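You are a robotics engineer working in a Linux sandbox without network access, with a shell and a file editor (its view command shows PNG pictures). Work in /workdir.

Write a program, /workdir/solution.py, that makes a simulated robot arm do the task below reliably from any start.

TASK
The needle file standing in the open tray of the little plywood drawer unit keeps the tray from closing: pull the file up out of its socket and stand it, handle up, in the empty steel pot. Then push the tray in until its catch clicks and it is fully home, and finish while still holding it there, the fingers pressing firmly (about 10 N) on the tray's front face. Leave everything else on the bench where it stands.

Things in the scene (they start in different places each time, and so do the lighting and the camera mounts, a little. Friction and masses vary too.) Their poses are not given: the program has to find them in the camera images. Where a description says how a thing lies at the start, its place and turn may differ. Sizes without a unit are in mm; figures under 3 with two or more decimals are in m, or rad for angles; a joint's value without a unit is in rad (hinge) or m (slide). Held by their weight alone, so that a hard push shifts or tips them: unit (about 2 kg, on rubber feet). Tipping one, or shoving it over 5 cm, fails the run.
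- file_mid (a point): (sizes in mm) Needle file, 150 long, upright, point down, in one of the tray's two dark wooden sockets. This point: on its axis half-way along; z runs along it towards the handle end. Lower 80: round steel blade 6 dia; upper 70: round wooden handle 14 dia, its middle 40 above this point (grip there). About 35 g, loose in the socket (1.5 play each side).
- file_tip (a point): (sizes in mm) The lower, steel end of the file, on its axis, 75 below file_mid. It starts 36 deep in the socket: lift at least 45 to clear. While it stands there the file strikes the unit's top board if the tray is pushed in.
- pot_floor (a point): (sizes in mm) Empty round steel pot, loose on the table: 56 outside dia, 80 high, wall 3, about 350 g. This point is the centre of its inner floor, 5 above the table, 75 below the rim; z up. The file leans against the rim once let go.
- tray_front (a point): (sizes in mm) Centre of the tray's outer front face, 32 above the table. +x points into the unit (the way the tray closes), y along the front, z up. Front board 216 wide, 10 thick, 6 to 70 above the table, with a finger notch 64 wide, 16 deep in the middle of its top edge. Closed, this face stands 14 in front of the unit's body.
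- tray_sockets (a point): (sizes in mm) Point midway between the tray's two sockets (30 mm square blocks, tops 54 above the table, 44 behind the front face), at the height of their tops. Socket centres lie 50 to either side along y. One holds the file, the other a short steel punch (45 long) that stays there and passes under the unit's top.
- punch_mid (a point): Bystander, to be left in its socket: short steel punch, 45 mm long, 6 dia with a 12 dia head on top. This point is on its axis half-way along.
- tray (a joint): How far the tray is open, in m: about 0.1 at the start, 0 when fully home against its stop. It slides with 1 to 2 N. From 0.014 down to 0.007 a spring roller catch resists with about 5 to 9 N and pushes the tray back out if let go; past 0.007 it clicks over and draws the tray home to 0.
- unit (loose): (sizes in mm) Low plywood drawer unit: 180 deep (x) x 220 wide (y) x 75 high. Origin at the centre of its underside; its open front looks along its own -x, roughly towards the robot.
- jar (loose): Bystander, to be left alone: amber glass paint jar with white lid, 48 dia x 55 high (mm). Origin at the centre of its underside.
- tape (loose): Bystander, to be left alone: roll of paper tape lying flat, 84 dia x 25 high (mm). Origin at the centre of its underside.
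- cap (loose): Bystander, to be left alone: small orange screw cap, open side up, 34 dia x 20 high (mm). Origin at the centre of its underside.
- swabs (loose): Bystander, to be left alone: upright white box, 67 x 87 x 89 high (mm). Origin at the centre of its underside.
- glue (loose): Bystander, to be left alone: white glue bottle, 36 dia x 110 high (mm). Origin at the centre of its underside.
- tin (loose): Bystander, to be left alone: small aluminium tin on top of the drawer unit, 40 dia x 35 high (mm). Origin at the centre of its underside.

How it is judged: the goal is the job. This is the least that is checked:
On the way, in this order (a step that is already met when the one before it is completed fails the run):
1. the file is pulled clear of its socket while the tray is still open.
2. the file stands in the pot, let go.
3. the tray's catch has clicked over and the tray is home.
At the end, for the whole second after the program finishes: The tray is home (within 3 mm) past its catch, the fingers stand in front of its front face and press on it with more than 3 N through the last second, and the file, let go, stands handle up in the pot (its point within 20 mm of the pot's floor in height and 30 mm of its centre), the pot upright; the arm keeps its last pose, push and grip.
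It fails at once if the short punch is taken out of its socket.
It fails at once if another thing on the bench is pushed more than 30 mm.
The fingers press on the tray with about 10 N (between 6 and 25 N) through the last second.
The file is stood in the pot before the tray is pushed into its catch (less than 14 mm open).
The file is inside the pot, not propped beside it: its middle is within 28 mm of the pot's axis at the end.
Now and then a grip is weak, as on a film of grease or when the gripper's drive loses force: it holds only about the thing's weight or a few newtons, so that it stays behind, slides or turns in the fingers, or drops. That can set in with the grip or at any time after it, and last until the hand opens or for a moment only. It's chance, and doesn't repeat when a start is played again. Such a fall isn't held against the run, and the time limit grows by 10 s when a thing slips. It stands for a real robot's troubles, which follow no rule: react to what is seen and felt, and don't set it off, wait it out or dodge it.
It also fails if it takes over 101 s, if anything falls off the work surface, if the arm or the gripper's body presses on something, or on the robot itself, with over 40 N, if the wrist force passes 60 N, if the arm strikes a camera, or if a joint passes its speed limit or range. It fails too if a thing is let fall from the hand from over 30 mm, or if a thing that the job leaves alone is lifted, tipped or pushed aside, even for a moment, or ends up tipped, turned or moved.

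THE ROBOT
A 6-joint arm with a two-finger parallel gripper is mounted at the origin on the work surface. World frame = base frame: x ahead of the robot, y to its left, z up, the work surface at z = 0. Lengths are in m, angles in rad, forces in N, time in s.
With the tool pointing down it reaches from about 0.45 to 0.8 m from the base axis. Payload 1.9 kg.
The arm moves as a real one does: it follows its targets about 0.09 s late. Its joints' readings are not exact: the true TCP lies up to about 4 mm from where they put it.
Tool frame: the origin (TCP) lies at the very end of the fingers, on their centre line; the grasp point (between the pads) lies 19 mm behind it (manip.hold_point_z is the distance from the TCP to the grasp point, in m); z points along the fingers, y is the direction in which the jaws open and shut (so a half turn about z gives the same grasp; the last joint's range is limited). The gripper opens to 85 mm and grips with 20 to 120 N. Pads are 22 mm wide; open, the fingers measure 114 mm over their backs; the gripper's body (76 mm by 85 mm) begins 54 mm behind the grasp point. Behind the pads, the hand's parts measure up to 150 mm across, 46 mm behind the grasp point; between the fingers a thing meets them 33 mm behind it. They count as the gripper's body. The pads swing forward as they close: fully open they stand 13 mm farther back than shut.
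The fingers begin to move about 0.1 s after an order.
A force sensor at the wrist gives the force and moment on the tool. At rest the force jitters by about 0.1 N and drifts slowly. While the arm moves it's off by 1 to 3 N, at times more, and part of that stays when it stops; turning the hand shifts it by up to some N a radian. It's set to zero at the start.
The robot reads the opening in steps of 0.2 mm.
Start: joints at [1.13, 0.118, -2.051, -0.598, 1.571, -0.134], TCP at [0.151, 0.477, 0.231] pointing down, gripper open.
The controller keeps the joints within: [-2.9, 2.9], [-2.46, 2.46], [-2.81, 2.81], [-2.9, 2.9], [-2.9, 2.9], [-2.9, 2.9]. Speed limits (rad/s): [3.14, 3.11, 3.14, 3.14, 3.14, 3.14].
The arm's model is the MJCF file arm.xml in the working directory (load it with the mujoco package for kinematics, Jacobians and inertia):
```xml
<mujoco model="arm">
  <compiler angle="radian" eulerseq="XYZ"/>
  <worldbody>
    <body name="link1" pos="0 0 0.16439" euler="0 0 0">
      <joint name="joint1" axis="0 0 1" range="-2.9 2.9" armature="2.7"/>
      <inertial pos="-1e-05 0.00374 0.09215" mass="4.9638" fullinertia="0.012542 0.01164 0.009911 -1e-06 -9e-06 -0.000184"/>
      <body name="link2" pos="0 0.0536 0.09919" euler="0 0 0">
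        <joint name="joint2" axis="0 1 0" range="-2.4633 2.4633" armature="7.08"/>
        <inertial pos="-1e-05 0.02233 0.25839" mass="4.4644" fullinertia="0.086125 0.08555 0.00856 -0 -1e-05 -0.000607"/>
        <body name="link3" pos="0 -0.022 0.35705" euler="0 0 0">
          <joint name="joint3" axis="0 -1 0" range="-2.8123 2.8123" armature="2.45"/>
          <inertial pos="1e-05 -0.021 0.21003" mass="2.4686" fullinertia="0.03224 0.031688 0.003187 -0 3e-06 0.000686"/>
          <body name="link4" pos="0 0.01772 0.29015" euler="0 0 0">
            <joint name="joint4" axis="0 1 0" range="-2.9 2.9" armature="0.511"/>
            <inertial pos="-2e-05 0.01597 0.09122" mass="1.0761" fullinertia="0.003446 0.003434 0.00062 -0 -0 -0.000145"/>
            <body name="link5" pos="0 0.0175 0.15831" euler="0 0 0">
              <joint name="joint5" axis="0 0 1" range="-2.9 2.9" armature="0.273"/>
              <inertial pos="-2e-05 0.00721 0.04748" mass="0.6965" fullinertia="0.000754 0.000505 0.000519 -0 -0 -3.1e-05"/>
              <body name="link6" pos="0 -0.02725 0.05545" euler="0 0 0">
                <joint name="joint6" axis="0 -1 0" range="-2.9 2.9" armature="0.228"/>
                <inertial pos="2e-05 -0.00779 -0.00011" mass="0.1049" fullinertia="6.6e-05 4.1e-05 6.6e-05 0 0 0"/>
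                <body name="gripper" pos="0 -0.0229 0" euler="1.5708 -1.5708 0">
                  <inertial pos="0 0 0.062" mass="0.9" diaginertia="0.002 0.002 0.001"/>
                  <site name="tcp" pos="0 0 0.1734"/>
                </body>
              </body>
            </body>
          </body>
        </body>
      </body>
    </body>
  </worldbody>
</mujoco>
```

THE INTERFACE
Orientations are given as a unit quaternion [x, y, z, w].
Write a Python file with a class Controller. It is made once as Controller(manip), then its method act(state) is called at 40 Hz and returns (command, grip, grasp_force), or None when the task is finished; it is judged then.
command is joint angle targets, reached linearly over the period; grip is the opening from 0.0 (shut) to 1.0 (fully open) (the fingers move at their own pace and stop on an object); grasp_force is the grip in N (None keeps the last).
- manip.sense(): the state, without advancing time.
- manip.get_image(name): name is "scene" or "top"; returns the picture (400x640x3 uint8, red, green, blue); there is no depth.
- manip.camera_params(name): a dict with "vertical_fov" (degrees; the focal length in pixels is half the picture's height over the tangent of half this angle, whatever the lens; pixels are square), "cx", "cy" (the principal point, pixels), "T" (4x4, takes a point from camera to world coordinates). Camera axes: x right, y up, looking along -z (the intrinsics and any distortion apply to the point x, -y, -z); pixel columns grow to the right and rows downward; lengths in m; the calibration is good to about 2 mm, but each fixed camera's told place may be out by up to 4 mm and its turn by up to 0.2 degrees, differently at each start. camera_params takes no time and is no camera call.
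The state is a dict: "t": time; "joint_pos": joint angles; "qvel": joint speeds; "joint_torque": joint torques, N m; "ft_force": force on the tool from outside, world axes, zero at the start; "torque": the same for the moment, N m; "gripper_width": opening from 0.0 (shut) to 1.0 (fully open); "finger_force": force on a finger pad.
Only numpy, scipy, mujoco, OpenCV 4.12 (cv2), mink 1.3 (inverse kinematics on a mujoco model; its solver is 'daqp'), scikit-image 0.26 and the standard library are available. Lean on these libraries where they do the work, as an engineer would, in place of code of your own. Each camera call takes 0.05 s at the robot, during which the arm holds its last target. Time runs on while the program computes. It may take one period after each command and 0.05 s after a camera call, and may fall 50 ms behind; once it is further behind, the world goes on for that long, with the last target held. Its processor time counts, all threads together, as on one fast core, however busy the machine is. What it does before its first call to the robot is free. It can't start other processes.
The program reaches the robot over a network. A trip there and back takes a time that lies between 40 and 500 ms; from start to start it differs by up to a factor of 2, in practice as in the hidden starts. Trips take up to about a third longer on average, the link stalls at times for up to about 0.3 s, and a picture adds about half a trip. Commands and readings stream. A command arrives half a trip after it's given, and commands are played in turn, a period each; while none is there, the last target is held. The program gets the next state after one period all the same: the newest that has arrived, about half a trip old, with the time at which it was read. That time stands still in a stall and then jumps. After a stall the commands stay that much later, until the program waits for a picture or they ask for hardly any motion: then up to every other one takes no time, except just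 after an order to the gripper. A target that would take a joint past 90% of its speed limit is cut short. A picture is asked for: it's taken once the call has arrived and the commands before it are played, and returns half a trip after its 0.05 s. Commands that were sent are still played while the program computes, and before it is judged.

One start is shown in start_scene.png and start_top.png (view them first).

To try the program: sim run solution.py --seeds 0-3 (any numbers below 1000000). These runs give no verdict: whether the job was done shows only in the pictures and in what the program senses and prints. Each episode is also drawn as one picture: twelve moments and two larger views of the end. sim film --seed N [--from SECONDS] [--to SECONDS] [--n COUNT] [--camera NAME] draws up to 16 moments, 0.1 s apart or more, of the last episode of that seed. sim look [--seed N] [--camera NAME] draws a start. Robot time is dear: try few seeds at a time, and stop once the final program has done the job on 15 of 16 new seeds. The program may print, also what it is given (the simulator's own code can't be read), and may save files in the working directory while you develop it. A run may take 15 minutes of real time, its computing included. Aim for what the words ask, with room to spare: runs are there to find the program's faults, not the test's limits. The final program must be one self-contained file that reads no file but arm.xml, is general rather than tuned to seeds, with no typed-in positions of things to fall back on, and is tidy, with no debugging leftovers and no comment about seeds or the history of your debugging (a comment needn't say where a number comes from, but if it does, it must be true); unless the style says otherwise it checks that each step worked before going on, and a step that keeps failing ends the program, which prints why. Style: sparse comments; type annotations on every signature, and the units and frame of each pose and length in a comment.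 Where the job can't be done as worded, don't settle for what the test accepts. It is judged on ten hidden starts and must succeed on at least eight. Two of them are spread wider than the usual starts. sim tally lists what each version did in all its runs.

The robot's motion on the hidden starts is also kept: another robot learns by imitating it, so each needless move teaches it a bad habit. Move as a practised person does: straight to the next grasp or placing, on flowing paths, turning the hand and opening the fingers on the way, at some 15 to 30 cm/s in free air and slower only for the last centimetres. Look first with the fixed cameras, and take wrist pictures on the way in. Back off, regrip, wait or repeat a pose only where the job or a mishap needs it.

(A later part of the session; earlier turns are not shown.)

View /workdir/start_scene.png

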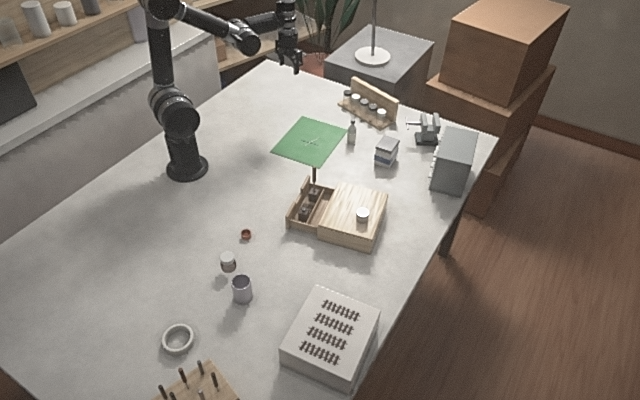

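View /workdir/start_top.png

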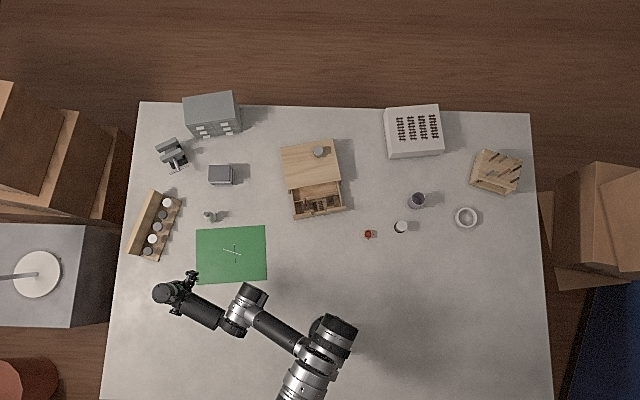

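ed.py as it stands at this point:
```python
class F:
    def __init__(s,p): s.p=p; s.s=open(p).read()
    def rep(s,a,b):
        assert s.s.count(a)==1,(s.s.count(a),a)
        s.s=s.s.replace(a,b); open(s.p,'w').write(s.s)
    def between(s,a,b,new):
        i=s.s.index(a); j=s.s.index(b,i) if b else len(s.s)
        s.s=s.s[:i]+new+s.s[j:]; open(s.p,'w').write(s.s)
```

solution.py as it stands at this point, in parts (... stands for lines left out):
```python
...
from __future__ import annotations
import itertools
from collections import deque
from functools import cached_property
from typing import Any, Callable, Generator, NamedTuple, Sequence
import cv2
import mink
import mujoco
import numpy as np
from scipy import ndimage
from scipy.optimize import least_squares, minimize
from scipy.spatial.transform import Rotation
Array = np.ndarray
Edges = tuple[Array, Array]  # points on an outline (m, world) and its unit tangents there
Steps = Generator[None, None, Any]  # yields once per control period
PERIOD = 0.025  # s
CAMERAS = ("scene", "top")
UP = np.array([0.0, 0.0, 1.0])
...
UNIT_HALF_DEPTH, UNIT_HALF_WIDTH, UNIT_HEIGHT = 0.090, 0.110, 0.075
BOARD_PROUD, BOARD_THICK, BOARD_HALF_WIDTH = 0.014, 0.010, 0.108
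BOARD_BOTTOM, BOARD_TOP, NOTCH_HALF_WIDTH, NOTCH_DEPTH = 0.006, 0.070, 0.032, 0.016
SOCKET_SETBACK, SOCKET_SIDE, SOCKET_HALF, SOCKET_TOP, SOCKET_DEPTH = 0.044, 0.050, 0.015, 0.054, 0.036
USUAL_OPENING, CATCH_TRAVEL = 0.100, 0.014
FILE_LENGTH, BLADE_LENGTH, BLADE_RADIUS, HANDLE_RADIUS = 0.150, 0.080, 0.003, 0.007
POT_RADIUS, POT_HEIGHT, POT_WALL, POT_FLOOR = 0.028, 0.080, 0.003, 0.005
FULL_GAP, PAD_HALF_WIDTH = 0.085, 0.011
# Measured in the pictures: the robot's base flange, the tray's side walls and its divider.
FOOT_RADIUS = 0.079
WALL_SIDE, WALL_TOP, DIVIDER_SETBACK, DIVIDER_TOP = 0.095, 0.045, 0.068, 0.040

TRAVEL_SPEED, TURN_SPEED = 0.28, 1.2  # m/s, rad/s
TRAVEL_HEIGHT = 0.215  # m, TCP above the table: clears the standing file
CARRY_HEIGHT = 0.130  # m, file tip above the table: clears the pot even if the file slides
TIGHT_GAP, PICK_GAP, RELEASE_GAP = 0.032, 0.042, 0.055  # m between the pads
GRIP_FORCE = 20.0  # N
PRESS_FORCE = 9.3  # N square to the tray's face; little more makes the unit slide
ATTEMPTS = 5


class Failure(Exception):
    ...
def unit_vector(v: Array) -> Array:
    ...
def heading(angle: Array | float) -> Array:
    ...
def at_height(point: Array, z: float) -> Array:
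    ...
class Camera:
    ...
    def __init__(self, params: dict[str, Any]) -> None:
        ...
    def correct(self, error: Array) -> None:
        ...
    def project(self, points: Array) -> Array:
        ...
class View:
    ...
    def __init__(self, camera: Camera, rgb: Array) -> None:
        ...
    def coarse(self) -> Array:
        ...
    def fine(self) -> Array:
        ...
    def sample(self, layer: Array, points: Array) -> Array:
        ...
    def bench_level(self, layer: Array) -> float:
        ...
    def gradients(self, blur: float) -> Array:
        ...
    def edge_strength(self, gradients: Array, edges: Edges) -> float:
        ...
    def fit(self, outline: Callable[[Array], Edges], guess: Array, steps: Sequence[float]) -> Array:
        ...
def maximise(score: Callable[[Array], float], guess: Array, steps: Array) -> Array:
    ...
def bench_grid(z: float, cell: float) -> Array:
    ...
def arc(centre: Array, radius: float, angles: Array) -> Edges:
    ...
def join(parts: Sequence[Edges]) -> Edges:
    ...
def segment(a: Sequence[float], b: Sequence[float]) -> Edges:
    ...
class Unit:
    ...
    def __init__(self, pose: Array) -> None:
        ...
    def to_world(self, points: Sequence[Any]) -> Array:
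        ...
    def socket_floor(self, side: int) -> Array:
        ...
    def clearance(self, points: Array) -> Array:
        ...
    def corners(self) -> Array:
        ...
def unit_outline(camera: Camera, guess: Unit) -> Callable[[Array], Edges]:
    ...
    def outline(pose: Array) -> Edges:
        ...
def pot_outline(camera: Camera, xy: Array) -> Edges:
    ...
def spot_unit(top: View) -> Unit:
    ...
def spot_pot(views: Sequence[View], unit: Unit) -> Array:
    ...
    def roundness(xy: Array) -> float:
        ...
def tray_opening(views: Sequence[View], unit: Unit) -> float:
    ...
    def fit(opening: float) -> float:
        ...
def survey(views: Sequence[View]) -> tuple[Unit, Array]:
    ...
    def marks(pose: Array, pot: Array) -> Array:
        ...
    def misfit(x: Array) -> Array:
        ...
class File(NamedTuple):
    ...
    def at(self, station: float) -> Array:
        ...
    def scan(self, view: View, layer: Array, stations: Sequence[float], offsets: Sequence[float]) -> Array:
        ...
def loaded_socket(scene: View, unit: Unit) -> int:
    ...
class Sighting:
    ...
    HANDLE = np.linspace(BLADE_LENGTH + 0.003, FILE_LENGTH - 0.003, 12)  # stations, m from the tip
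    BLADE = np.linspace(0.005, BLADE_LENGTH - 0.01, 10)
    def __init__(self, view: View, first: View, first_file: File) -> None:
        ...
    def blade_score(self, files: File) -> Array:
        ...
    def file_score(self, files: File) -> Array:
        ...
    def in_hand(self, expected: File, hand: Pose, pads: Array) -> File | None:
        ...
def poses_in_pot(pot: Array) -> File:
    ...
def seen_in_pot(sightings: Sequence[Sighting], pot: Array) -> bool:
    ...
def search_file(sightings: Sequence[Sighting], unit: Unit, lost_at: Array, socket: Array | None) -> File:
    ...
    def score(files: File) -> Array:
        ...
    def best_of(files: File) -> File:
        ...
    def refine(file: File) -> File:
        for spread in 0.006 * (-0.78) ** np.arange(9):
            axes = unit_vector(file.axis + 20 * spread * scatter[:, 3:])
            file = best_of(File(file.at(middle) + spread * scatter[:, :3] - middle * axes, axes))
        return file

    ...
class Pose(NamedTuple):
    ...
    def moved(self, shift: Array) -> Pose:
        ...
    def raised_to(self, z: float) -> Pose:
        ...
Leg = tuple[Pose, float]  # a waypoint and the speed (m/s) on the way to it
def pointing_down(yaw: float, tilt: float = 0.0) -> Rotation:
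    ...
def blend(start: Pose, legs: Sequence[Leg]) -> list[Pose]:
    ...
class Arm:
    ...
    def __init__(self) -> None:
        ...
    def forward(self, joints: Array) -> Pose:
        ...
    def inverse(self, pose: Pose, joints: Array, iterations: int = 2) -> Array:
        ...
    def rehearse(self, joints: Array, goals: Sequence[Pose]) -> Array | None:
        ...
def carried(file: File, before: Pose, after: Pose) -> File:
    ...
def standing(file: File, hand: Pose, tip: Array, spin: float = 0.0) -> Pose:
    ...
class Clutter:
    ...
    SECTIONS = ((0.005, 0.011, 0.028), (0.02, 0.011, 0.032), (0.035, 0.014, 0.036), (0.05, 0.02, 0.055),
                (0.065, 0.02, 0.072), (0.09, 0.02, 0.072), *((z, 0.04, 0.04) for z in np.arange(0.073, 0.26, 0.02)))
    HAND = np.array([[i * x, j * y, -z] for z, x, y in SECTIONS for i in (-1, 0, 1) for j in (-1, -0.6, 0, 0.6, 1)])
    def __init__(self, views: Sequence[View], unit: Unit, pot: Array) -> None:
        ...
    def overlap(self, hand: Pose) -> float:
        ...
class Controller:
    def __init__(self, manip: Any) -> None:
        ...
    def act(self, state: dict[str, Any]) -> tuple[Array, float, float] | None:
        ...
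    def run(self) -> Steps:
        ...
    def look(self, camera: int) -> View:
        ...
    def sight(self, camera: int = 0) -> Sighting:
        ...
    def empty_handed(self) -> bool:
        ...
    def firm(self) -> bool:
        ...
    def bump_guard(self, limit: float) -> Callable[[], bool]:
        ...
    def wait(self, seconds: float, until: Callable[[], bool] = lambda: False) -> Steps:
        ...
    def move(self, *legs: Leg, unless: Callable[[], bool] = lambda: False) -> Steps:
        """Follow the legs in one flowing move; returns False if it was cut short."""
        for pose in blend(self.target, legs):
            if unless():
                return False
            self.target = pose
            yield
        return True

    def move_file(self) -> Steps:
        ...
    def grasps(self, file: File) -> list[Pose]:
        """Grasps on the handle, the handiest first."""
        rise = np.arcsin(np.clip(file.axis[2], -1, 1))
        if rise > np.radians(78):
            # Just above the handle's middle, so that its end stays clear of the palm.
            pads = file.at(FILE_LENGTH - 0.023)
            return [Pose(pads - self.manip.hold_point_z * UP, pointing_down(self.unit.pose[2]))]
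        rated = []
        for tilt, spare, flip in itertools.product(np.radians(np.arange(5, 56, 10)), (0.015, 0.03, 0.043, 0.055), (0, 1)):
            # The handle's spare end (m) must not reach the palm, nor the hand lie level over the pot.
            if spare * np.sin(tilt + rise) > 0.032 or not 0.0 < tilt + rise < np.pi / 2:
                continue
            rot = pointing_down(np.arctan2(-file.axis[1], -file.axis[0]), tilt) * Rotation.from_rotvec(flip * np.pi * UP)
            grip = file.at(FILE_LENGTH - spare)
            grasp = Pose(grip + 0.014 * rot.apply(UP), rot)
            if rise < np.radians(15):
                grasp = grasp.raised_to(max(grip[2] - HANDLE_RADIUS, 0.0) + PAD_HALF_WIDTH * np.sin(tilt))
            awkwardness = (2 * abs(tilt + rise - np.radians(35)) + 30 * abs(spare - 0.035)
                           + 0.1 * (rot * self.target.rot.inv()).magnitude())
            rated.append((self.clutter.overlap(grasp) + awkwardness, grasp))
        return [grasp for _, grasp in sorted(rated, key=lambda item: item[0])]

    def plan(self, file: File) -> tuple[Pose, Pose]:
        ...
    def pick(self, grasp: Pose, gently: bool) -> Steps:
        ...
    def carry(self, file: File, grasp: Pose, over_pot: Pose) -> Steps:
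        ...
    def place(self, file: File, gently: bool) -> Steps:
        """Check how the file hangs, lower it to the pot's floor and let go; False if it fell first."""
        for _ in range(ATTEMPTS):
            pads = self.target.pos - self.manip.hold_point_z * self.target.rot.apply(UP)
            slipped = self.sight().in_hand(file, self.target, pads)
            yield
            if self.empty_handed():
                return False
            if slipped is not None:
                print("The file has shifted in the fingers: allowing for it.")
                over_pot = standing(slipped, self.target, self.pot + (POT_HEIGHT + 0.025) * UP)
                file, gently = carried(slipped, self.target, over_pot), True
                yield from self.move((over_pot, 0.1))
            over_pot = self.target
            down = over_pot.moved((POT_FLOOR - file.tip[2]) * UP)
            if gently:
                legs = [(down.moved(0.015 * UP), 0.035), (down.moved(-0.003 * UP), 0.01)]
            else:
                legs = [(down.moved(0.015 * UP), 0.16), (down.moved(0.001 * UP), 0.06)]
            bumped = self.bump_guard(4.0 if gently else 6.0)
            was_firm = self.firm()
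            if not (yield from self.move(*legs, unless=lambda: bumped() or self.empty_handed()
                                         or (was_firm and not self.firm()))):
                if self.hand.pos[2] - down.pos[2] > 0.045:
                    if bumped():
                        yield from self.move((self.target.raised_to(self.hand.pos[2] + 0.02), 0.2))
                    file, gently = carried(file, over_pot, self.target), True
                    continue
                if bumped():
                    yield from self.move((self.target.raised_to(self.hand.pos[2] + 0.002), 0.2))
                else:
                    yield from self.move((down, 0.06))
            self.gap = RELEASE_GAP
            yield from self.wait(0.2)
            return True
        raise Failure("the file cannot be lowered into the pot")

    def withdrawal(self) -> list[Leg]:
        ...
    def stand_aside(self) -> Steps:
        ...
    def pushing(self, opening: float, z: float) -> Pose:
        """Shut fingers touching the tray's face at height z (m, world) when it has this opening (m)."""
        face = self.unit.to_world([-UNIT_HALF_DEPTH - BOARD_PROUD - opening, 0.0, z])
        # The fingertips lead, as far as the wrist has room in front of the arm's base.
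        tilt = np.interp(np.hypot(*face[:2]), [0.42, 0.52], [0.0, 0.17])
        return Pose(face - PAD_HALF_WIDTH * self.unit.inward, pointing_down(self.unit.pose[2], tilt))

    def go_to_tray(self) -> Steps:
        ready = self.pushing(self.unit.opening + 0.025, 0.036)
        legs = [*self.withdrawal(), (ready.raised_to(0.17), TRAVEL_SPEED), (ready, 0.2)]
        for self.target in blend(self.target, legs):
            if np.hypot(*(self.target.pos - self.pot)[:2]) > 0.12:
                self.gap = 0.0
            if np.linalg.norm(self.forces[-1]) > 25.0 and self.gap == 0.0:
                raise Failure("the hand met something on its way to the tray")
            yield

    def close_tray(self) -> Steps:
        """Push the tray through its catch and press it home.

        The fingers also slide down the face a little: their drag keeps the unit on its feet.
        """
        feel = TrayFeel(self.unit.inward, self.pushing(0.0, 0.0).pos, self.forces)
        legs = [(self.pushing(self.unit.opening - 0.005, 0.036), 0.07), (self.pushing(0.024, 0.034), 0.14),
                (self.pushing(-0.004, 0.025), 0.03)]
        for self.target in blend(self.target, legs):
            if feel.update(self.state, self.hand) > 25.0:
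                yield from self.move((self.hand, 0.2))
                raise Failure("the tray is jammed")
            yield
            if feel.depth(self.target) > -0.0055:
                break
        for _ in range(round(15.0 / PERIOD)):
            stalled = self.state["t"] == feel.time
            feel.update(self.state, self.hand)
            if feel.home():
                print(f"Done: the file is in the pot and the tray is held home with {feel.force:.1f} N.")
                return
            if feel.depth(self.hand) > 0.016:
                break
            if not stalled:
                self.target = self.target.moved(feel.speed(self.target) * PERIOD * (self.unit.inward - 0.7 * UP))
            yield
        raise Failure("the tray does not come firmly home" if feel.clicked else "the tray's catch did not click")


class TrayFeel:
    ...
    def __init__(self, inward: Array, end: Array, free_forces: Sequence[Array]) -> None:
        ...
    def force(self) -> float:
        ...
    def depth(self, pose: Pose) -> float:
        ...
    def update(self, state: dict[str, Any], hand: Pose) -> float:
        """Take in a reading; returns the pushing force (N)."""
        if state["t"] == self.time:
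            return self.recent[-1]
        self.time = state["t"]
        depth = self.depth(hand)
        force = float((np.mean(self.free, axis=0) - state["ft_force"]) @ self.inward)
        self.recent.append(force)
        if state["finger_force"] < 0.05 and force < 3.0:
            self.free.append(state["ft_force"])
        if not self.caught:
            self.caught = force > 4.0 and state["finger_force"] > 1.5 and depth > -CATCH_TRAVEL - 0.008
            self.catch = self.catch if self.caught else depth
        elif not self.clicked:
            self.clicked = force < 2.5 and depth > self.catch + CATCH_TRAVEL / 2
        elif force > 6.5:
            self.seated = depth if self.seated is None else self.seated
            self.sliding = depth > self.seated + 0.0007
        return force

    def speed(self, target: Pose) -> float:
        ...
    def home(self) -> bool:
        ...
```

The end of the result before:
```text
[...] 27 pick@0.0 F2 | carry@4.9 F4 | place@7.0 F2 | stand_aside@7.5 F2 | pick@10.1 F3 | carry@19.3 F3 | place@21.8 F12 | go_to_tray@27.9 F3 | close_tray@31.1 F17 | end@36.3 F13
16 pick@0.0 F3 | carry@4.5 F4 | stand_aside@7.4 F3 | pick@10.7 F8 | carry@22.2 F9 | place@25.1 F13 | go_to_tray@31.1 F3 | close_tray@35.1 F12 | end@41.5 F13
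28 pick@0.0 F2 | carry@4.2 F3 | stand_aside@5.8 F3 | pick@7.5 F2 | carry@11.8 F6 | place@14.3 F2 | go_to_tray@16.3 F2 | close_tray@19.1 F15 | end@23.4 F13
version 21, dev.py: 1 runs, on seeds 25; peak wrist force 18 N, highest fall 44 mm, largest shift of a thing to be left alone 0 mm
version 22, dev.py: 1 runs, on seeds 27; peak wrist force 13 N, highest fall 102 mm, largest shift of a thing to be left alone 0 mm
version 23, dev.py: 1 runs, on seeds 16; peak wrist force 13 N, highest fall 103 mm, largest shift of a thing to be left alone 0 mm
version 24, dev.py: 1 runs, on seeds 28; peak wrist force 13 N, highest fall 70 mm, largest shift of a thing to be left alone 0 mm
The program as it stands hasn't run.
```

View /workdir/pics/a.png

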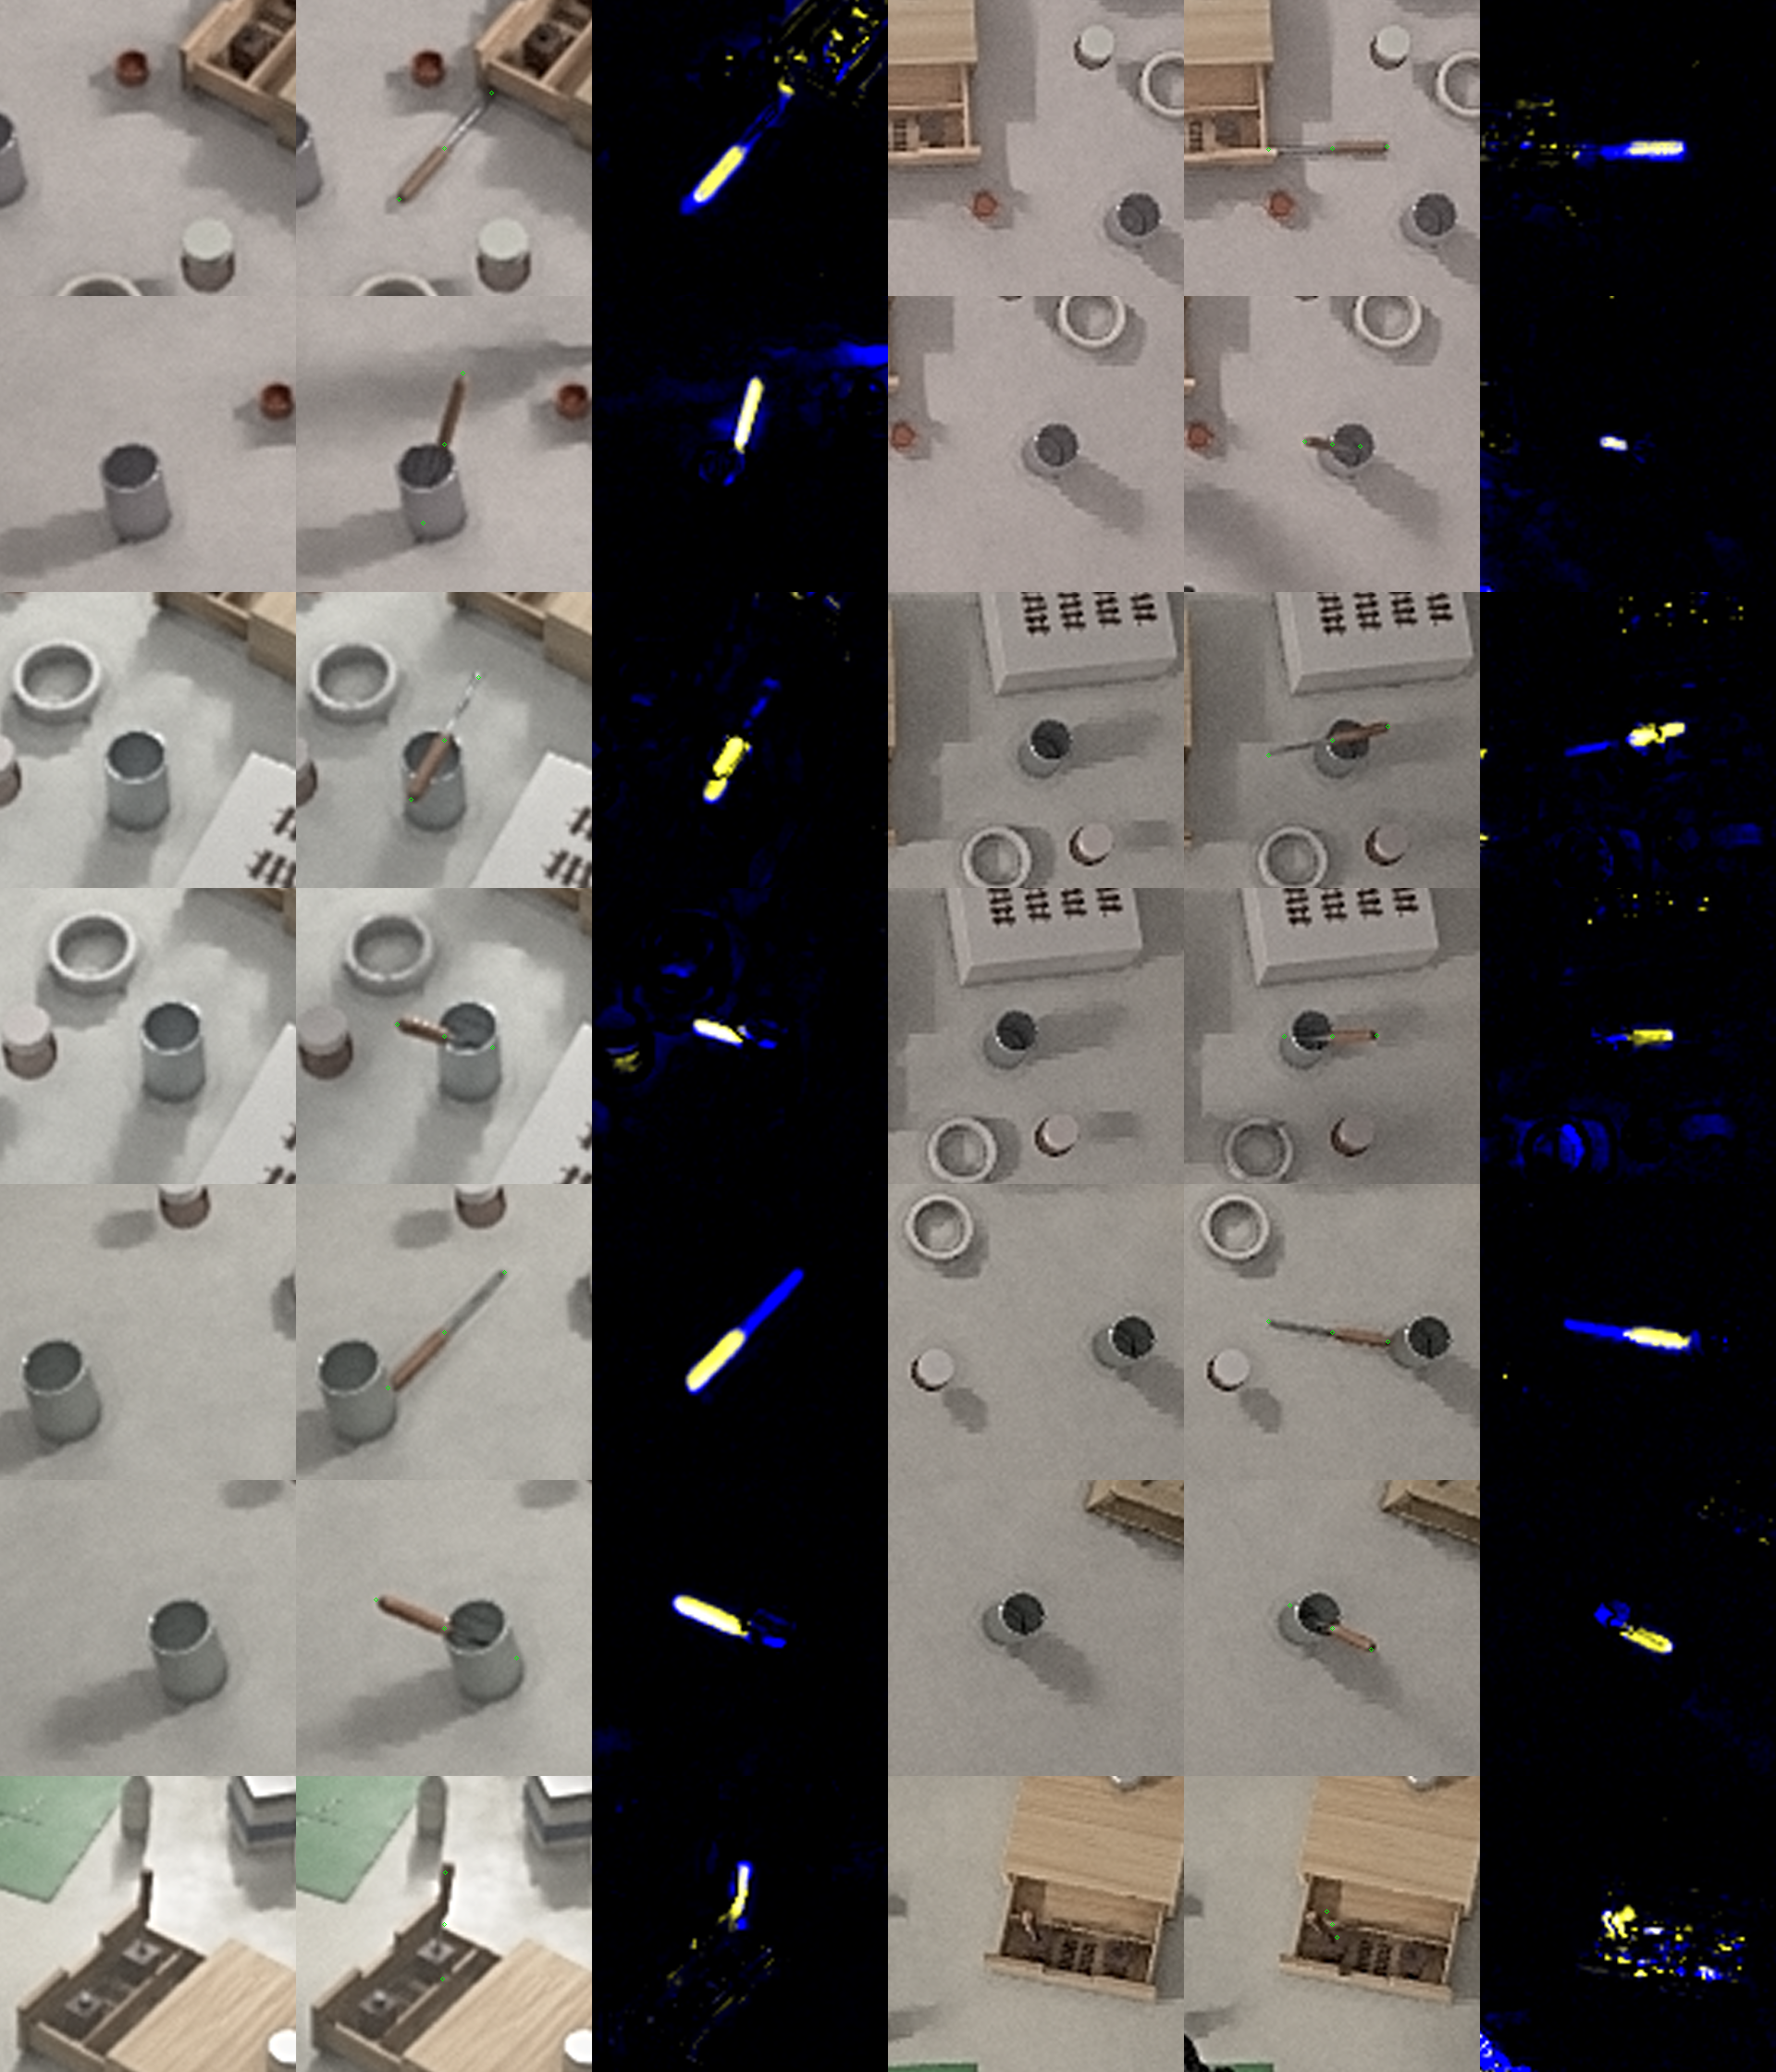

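```bash
cd /workdir; python - <<'E'
from ed import F
f=F('solution.py')
f.rep("""        self.time = state["t"]
        depth = self.depth(hand)
""","""        depth = self.depth(hand)
        if not self.caught and state["t"] > self.time + 3 * PERIOD and depth > -0.009:
            self.caught, self.catch = True, max(self.catch, -CATCH_TRAVEL)  # met while the link stalled
        self.time = state["t"]
""")
f.rep("""                if self.hand.pos[2] - down.pos[2] > 0.045:
""","""                if self.empty_handed():
                    return False
                if self.hand.pos[2] - down.pos[2] > 0.045:  # too high for the floor: look again
""")
f.rep("""        # The fingertips lead""","""        # Keep the hand's width away from the file leaning out of the pot.
        along, beside, _ = self.unit.axes @ (face - self.pot)
        lacking = np.sqrt(max(POT_BERTH ** 2 - along ** 2, 0.0)) - abs(beside)
        face += np.sign(beside) * np.clip(lacking, 0.0, 0.05) * self.unit.sideways
        # The fingertips lead""")
f.rep("TIGHT_GAP, PICK_GAP,","POT_BERTH = 0.145  # m, level distance from the pot's axis to the pushing fingers\nTIGHT_GAP, PICK_GAP,")
f.rep("self.pot)[:2]) > 0.12","self.pot)[:2]) > 0.09")
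f.s=f.s.replace("        for self.target in blend(self.target, legs):\n","        for pose in blend(self.target, legs):\n            self.target = pose\n")
f.rep("for spread in 0.006 * (-0.78) ** np.arange(9):","for spread in 0.006 * (-0.78) ** np.arange(9):  # m, shrinking and mirrored each round")
f.rep("""        for tilt, spare, flip in itertools.product(np.radians(np.arange(5, 56, 10)), (0.015, 0.03, 0.043, 0.055), (0, 1)):""","""        yaw, tilts = np.arctan2(-file.axis[1], -file.axis[0]), np.radians(np.arange(5, 56, 10))
        for tilt, spare, flip in itertools.product(tilts, (0.015, 0.03, 0.043, 0.055), (0, 1)):""")
f.rep("pointing_down(np.arctan2(-file.axis[1], -file.axis[0]), tilt)","pointing_down(yaw, tilt)")
E
awk 'length>120' solution.py; wc -l solution.py; sed -n '/^class Controller/,$p' solution.py
```

```text
940 solution.py
class Controller:
    def __init__(self, manip: Any) -> None:
        self.manip = manip
        self.arm = Arm()
        self.cameras = [Camera(manip.camera_params(name)) for name in CAMERAS]
        self.gap = FULL_GAP  # ordered opening, m
        self.forces: deque[Array] = deque(maxlen=8)  # latest wrist forces, N, world
        self.joints: Array | None = None
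        self.steps = self.run()

    def act(self, state: dict[str, Any]) -> tuple[Array, float, float] | None:
        self.state = state
        self.hand = self.arm.forward(np.asarray(state["joint_pos"]))
        self.forces.append(np.asarray(state["ft_force"]))
        if self.joints is None:
            self.joints, self.target = np.asarray(state["joint_pos"]), self.hand
        try:
            next(self.steps)
        except StopIteration:
            return None
        except Failure as reason:
            print(f"Stopped: {reason}.")
            return None
        self.joints = self.arm.inverse(self.target, self.joints)
        return self.joints, self.gap / FULL_GAP, GRIP_FORCE

    def run(self) -> Steps:
        self.first_views = [self.look(i) for i in range(len(CAMERAS))]
        self.unit, self.pot = survey(self.first_views)
        self.first_file = File(self.unit.socket_floor(loaded_socket(self.first_views[0], self.unit)), UP)
        self.clutter = Clutter(self.first_views, self.unit, self.pot)
        yield from self.move_file()
        yield from self.close_tray()

    def look(self, camera: int) -> View:
        return View(self.cameras[camera], self.manip.get_image(CAMERAS[camera]))

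    def sight(self, camera: int = 0) -> Sighting:
        return Sighting(self.look(camera), self.first_views[camera], self.first_file)

    def empty_handed(self) -> bool:
        return self.state["gripper_width"] * FULL_GAP < BLADE_RADIUS

    def firm(self) -> bool:
        on_handle = BLADE_RADIUS < self.state["gripper_width"] * FULL_GAP < 3 * HANDLE_RADIUS
        return on_handle and self.state["finger_force"] > 0.5 * GRIP_FORCE

    def bump_guard(self, limit: float) -> Callable[[], bool]:
        """A test for the wrist force leaving its present level by more than the limit (N)."""
        level = np.mean(self.forces, axis=0)
        return lambda: all(np.linalg.norm(self.forces[i] - level) > limit for i in (-1, -2))

    def wait(self, seconds: float, until: Callable[[], bool] = lambda: False) -> Steps:
        """Hold still; returns whether the awaited thing happened in time."""
        for _ in range(round(seconds / PERIOD)):
            yield
            if until():
                return True
        return False

    def move(self, *legs: Leg, unless: Callable[[], bool] = lambda: False) -> Steps:
        """Follow the legs in one flowing move; returns False if it was cut short."""
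        for pose in blend(self.target, legs):
            if unless():
                return False
            self.target = pose
            yield
        return True

    def move_file(self) -> Steps:
        """Bring the file into the pot, fetching it again after a slip; ends in front of the tray."""
        file = self.first_file
        for _ in range(ATTEMPTS):
            grasp, over_pot = self.plan(file)
            socketed = np.array_equal(file.tip, self.first_file.tip)
            gripped = yield from self.pick(grasp, gently=not socketed)
            if not gripped:
                print("The fingers missed the file.")
            elif not (yield from self.carry(file, grasp, over_pot)):
                print("The file slipped out of the fingers.")
                if socketed and self.hand.pos[2] < SOCKET_TOP + FILE_LENGTH:
                    continue  # its tip cannot have left the socket
            elif (yield from self.place(carried(file, grasp, over_pot), gently=not socketed)):
                yield from self.go_to_tray()
                if seen_in_pot([self.sight(i) for i in range(1 if socketed else len(CAMERAS))], self.pot):
                    return
            lost_at = self.hand.pos
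            yield from self.stand_aside()
            sightings = [self.sight(i) for i in range(len(CAMERAS))]
            felt_empty = socketed and not gripped and file is not self.first_file
            file = search_file(sightings, self.unit, lost_at, None if felt_empty else self.first_file.tip)
            if file.axis[2] > 0.65 and seen_in_pot(sightings, self.pot):
                yield from self.go_to_tray()
                return
        raise Failure(f"the file is not in the pot after {ATTEMPTS} attempts")

    def grasps(self, file: File) -> list[Pose]:
        """Grasps on the handle, the handiest first."""
        rise = np.arcsin(np.clip(file.axis[2], -1, 1))
        if rise > np.radians(78):
            # Just above the handle's middle, so that its end stays clear of the palm.
            pads = file.at(FILE_LENGTH - 0.023)
            return [Pose(pads - self.manip.hold_point_z * UP, pointing_down(self.unit.pose[2]))]
        rated = []
        yaw, tilts = np.arctan2(-file.axis[1], -file.axis[0]), np.radians(np.arange(5, 56, 10))
        for tilt, spare, flip in itertools.product(tilts, (0.015, 0.03, 0.043, 0.055), (0, 1)):
            # The handle's spare end (m) must not reach the palm, nor the hand lie level over the pot.
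            if spare * np.sin(tilt + rise) > 0.032 or not 0.0 < tilt + rise < np.pi / 2:
                continue
            rot = pointing_down(yaw, tilt) * Rotation.from_rotvec(flip * np.pi * UP)
            grip = file.at(FILE_LENGTH - spare)
            grasp = Pose(grip + 0.014 * rot.apply(UP), rot)
            if rise < np.radians(15):
                grasp = grasp.raised_to(max(grip[2] - HANDLE_RADIUS, 0.0) + PAD_HALF_WIDTH * np.sin(tilt))
            awkwardness = (2 * abs(tilt + rise - np.radians(35)) + 30 * abs(spare - 0.035)
                           + 0.1 * (rot * self.target.rot.inv()).magnitude())
            rated.append((self.clutter.overlap(grasp) + awkwardness, grasp))
        return [grasp for _, grasp in sorted(rated, key=lambda item: item[0])]

    def plan(self, file: File) -> tuple[Pose, Pose]:
        """A grasp and the pose that then holds the file upright over the pot, both within easy reach."""
        down = -CARRY_HEIGHT * UP
        over_tray = self.pushing(0.0, TRAVEL_HEIGHT)
        for grasp in self.grasps(file):
            above = grasp.raised_to(TRAVEL_HEIGHT)
            joints = self.arm.rehearse(self.joints, [above, grasp, above])
            if joints is None:
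                continue
            options = [standing(file, grasp, self.pot + CARRY_HEIGHT * UP, spin) for spin in np.arange(18) * np.pi / 9]
            options.sort(key=lambda p: (p.rot * grasp.rot.inv()).magnitude()
                         + (self.clutter.overlap(p.moved(down)) if p.rot.apply(UP)[2] > -0.7 else 0))
            for over_pot in options:
                if self.arm.rehearse(joints, [over_pot, over_pot.moved(down), over_pot, over_tray]) is not None:
                    return grasp, over_pot
        raise Failure("the arm cannot take the file from where it is to the pot")

    def pick(self, grasp: Pose, gently: bool) -> Steps:
        """Reach for the handle and grip it; returns whether it is between the pads."""
        self.gap = gap = TIGHT_GAP if gently else PICK_GAP
        above, near = (grasp.raised_to(TRAVEL_HEIGHT), TRAVEL_SPEED), grasp.moved(0.02 * UP)
        if gently:
            speed = 0.012 if self.clutter.overlap(grasp) >= 1 else 0.03
            yield from self.move(above, (near.raised_to(0.09), 0.16))
            legs = [(grasp.moved(0.012 * UP), speed), (grasp, 0.006)]
            if not (yield from self.move(*legs, unless=self.bump_guard(3.0))):
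                blocked = self.hand.pos[2] > grasp.pos[2] + 0.016
                yield from self.move((self.target.raised_to(self.hand.pos[2] + 0.0025), 0.2))
                if blocked:
                    return False
        elif not (yield from self.move(above, (near, 0.16), (grasp, 0.09), unless=self.bump_guard(10.0))):
            return False
        self.gap = 0.0
        if not (yield from self.wait(1.3, lambda: self.firm() or self.empty_handed())):
            print("The grip feels weak: gripping again.")
            self.gap = gap
            yield from self.wait(0.5)
            self.gap = 0.0
            yield from self.wait(1.3, self.firm)
        return not self.empty_handed()

    def carry(self, file: File, grasp: Pose, over_pot: Pose) -> Steps:
        """Pull the file straight up and swing it over the pot; returns whether it is still held."""
        clear = grasp.moved(0.045 * UP)
        high = clear.raised_to(grasp.pos[2] + CARRY_HEIGHT - file.tip[2]).raised_to(TRAVEL_HEIGHT)
        return (yield from self.move((clear, 0.12), (high, 0.2), (over_pot, TRAVEL_SPEED), unless=self.empty_handed))

    def place(self, file: File, gently: bool) -> Steps:
        """Check how the file hangs, lower it to the pot's floor and let go; False if it fell first."""
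        for _ in range(ATTEMPTS):
            pads = self.target.pos - self.manip.hold_point_z * self.target.rot.apply(UP)
            slipped = self.sight().in_hand(file, self.target, pads)
            yield
            if self.empty_handed():
                return False
            if slipped is not None:
                print("The file has shifted in the fingers: allowing for it.")
                over_pot = standing(slipped, self.target, self.pot + (POT_HEIGHT + 0.025) * UP)
                file, gently = carried(slipped, self.target, over_pot), True
                yield from self.move((over_pot, 0.1))
            over_pot = self.target
            down = over_pot.moved((POT_FLOOR - file.tip[2]) * UP)
            if gently:
                legs = [(down.moved(0.015 * UP), 0.035), (down.moved(-0.003 * UP), 0.01)]
            else:
                legs = [(down.moved(0.015 * UP), 0.16), (down.moved(0.001 * UP), 0.06)]
            bumped = self.bump_guard(4.0 if gently else 6.0)
            was_firm = self.firm()
            if not (yield from self.move(*legs, unless=lambda: bumped() or self.empty_handed()
                                         or (was_firm and not self.firm()))):
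                if self.empty_handed():
                    return False
                if self.hand.pos[2] - down.pos[2] > 0.045:  # too high for the floor: look again
                    if bumped():
                        yield from self.move((self.target.raised_to(self.hand.pos[2] + 0.02), 0.2))
                    file, gently = carried(file, over_pot, self.target), True
                    continue
                if bumped():
                    yield from self.move((self.target.raised_to(self.hand.pos[2] + 0.002), 0.2))
                else:
                    yield from self.move((down, 0.06))
            self.gap = RELEASE_GAP
            yield from self.wait(0.2)
            return True
        raise Failure("the file cannot be lowered into the pot")

    def withdrawal(self) -> list[Leg]:
        """Legs that take the fingers back along their length and up to travelling height."""
        if self.target.pos[2] > TRAVEL_HEIGHT - 0.01:
            return []
        back = self.target.moved(-0.04 * self.target.rot.apply(UP))
        return [(back, 0.16), (back.raised_to(TRAVEL_HEIGHT), 0.22)]

    def stand_aside(self) -> Steps:
        """Swing the arm out of the cameras' way, to the side of the unit away from the pot."""
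        bearing = np.arctan2(*self.unit.origin[1::-1]) + 0.55 * np.sign(np.cross(self.pot, self.unit.origin)[2])
        aside = Pose(0.5 * heading(bearing) + TRAVEL_HEIGHT * UP, pointing_down(self.unit.pose[2]))
        self.gap = max(self.gap, TIGHT_GAP)
        yield from self.move(*self.withdrawal(), (aside, TRAVEL_SPEED))

    def pushing(self, opening: float, z: float) -> Pose:
        """Shut fingers touching the tray's face at height z (m, world) when it has this opening (m)."""
        face = self.unit.to_world([-UNIT_HALF_DEPTH - BOARD_PROUD - opening, 0.0, z])
        # Keep the hand's width away from the file leaning out of the pot.
        along, beside, _ = self.unit.axes @ (face - self.pot)
        lacking = np.sqrt(max(POT_BERTH ** 2 - along ** 2, 0.0)) - abs(beside)
        face += np.sign(beside) * np.clip(lacking, 0.0, 0.05) * self.unit.sideways
        # The fingertips lead, as far as the wrist has room in front of the arm's base.
        tilt = np.interp(np.hypot(*face[:2]), [0.42, 0.52], [0.0, 0.17])
        return Pose(face - PAD_HALF_WIDTH * self.unit.inward, pointing_down(self.unit.pose[2], tilt))

    def go_to_tray(self) -> Steps:
        ready = self.pushing(self.unit.opening + 0.025, 0.036)
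        legs = [*self.withdrawal(), (ready.raised_to(0.17), TRAVEL_SPEED), (ready, 0.2)]
        for pose in blend(self.target, legs):
            self.target = pose
            if np.hypot(*(self.target.pos - self.pot)[:2]) > 0.09:
                self.gap = 0.0
            if np.linalg.norm(self.forces[-1]) > 25.0 and self.gap == 0.0:
                raise Failure("the hand met something on its way to the tray")
            yield

    def close_tray(self) -> Steps:
        """Push the tray through its catch and press it home.

        The fingers also slide down the face a little: their drag keeps the unit on its feet.
        """
        feel = TrayFeel(self.unit.inward, self.pushing(0.0, 0.0).pos, self.forces)
        legs = [(self.pushing(self.unit.opening - 0.005, 0.036), 0.07), (self.pushing(0.024, 0.034), 0.14),
                (self.pushing(-0.004, 0.025), 0.03)]
        for pose in blend(self.target, legs):
            self.target = pose
            if feel.update(self.state, self.hand) > 25.0:
                yield from self.move((self.hand, 0.2))
                raise Failure("the tray is jammed")
            yield
            if feel.depth(self.target) > -0.0055:
                break
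        for _ in range(round(15.0 / PERIOD)):
            stalled = self.state["t"] == feel.time
            feel.update(self.state, self.hand)
            if feel.home():
                print(f"Done: the file is in the pot and the tray is held home with {feel.force:.1f} N.")
                return
            if feel.depth(self.hand) > 0.016:
                break
            if not stalled:
                self.target = self.target.moved(feel.speed(self.target) * PERIOD * (self.unit.inward - 0.7 * UP))
            yield
        raise Failure("the tray does not come firmly home" if feel.clicked else "the tray's catch did not click")


class TrayFeel:
    """Follows the catch and the stop by feel. Depths are m along the push, from the TCP's expected end point."""

    def __init__(self, inward: Array, end: Array, free_forces: Sequence[Array]) -> None:
        self.inward, self.end = inward, end
        self.free = deque(free_forces, maxlen=8)  # wrist readings without contact, N, world
        self.recent = deque([0.0], maxlen=8)  # pushing forces, N
        self.time = -1.0
        self.catch = -np.inf  # depth at which the catch begins to resist
        self.seated: float | None = None  # depth at which the stop took up the push
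        self.caught = self.clicked = self.sliding = False

    @property
    def force(self) -> float:
        return float(np.mean(self.recent))

    def depth(self, pose: Pose) -> float:
        return float((pose.pos - self.end) @ self.inward)

    def update(self, state: dict[str, Any], hand: Pose) -> float:
        """Take in a reading; returns the pushing force (N)."""
        if state["t"] == self.time:
            return self.recent[-1]
        depth = self.depth(hand)
        if not self.caught and state["t"] > self.time + 3 * PERIOD and depth > -0.009:
            self.caught, self.catch = True, max(self.catch, -CATCH_TRAVEL)  # met while the link stalled
        self.time = state["t"]
        force = float((np.mean(self.free, axis=0) - state["ft_force"]) @ self.inward)
        self.recent.append(force)
        if state["finger_force"] < 0.05 and force < 3.0:
            self.free.append(state["ft_force"])
        if not self.caught:
            self.caught = force > 4.0 and state["finger_force"] > 1.5 and depth > -CATCH_TRAVEL - 0.008
            self.catch = self.catch if self.caught else depth
        elif not self.clicked:
            self.clicked = force < 2.5 and depth > self.catch + CATCH_TRAVEL / 2
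        elif force > 6.5:
            self.seated = depth if self.seated is None else self.seated
            self.sliding = depth > self.seated + 0.0007
        return force

    def speed(self, target: Pose) -> float:
        """How fast (m/s) to push on: briskly to just short of the stop, then by the force."""
        if not self.caught:
            return 0.012
        remaining = self.catch + CATCH_TRAVEL - self.depth(target)
        trim = 0.0001 * (PRESS_FORCE - self.recent[-1])
        return min(6 * remaining + 0.001, 0.015) if remaining > 0 and self.seated is None else trim

    def home(self) -> bool:
        steady = np.ptp(self.recent) < 1.2
        enough = 7.0 if self.sliding else PRESS_FORCE - 0.5
        return self.clicked and steady and enough < self.force < 13.0
```

```bash
cd /workdir; cat > t9.py <<'E'
import pickle,types
from solution import *
d=pickle.load(open('data/s0.pkl','rb'))
c=Controller(types.SimpleNamespace(camera_params=lambda n:d[n+'_p'],hold_point_z=.0187));c.joints=d['s']['joint_pos'];c.target=c.arm.forward(c.joints)
r=np.random.default_rng(0);bad=0;mq=0
for i in range(300):
    c.unit=Unit(np.array([r.uniform(.59,.79),r.uniform(-.12,.28),r.uniform(-.35,.5),.1]));c.pot=np.array([r.uniform(.32,.68),r.uniform(-.55,-.15),0])
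    if not .38<np.linalg.norm(c.pot)<.81: continue
    try: c.plan(File(c.unit.socket_floor(1),UP))
    except Failure: print('fail',c.unit.pose,c.pot,np.linalg.norm(c.pot))
    p=c.pushing(.125,.036);q=c.arm.inverse(p,np.r_[0,c.joints[1:]],20);e=np.linalg.norm(c.arm.forward(q).pos-p.pos)
    if abs(q[2])>mq: mq=abs(q[2]);print(q.round(2),'r %.3f err %.4f'%(np.hypot(*p.pos[:2]),e))
E
python t9.py; sim run solution.py --seeds 100-107 | grep -v printed
```

```text
[ 0.01  0.77 -2.37 -1.71  1.53  0.32] r 0.493 err 0.0000
[ 0.33  0.69 -2.52 -1.68  1.56  0.22] r 0.435 err 0.0000
fail [ 0.59566393 -0.07028669  0.22003075  0.1       ] [ 0.55298822 -0.30384596  0.        ] 0.6309661961504509
[-0.5   0.67 -2.68 -1.78  1.57 -0.72] r 0.382 err 0.0000
[ 0.07  0.68 -2.71 -1.82  1.57  0.36] r 0.373 err 0.0000
[-0.29  0.69 -2.73 -1.86  1.57 -0.43] r 0.367 err 0.0000
fail [ 0.59812351 -0.04238902  0.45327095  0.1       ] [ 0.3785251  -0.20917907  0.        ] 0.4324779001256016
[-0.28  0.72 -2.77 -1.92  1.57 -0.18] r 0.355 err 0.0004
fail [ 0.60324237 -0.10337661  0.11982098  0.1       ] [ 0.38618056 -0.52029691  0.        ] 0.6479539337684017
fail [ 0.59403729 -0.02547173  0.38997031  0.1       ] [ 0.4460378 -0.1770082  0.       ] 0.4798766745929592
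fail [ 0.59683072 -0.06669546  0.35784688  0.1       ] [ 0.56727911 -0.15733689  0.        ] 0.5886938844713351
seed 100: ran (18.87 s, 0.31 s of it while the program computed)
  peaks (forces smoothed over 0.04 s; joint_speed as a share of its limit): {'wrist_N': 13.04, 'joint_speed': 0.3}
    Done: the file is in the pot and the tray is held home with 8.8 N.
seed 101: ran (19.87 s, 0.38 s of it while the program computed)
  peaks (forces smoothed over 0.04 s; joint_speed as a share of its limit): {'wrist_N': 13.57, 'joint_speed': 0.27}
    Done: the file is in the pot and the tray is held home with 10.2 N.
seed 102: ran (18.87 s, 0.33 s of it while the program computed)
  peaks (forces smoothed over 0.04 s; joint_speed as a share of its limit): {'wrist_N': 12.5, 'joint_speed': 0.36}
    Done: the file is in the pot and the tray is held home with 8.8 N.
seed 103: ran (18.1 s, 0.31 s of it while the program computed)
  peaks (forces smoothed over 0.04 s; joint_speed as a share of its limit): {'wrist_N': 13.72, 'joint_speed': 0.37}
    Done: the file is in the pot and the tray is held home with 8.9 N.
seed 104: ran (41.5 s, 1.94 s of it while the program computed)
  peaks (forces smoothed over 0.04 s; joint_speed as a share of its limit): {'wrist_N': 16.16, 'joint_speed': 0.42}
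    Done: the file is in the pot and the tray is held home with 9.9 N.
seed 105: ran (19.43 s, 0.33 s of it while the program computed)
  peaks (forces smoothed over 0.04 s; joint_speed as a share of its limit): {'wrist_N': 12.94, 'joint_speed': 0.26}
    Done: the file is in the pot and the tray is held home with 9.2 N.
seed 106: ran (18.2 s, 0.42 s of it while the program computed)
  peaks (forces smoothed over 0.04 s; joint_speed as a share of its limit): {'wrist_N': 13.99, 'joint_speed': 0.31}
    Done: the file is in the pot and the tray is held home with 9.7 N.
seed 107: ran (16.52 s, 0.39 s of it while the program computed)
  peaks (forces smoothed over 0.04 s; joint_speed as a share of its limit): {'wrist_N': 12.23, 'joint_speed': 0.31}
    Done: the file is in the pot and the tray is held home with 8.9 N.
seed 100 drawn, picture: /workdir/pics/film_66_100.png
seed 101 drawn, picture: /workdir/pics/film_66_101.png
seed 102 drawn, picture: /workdir/pics/film_66_102.png
seed 103 drawn, picture: /workdir/pics/film_66_103.png
seed 104 drawn, picture: /workdir/pics/film_66_104.png
seed 105 drawn, picture: /workdir/pics/film_66_105.png
seed 106 drawn, picture: /workdir/pics/film_66_106.png
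seed 107 drawn, picture: /workdir/pics/film_66_107.png
8 run
```

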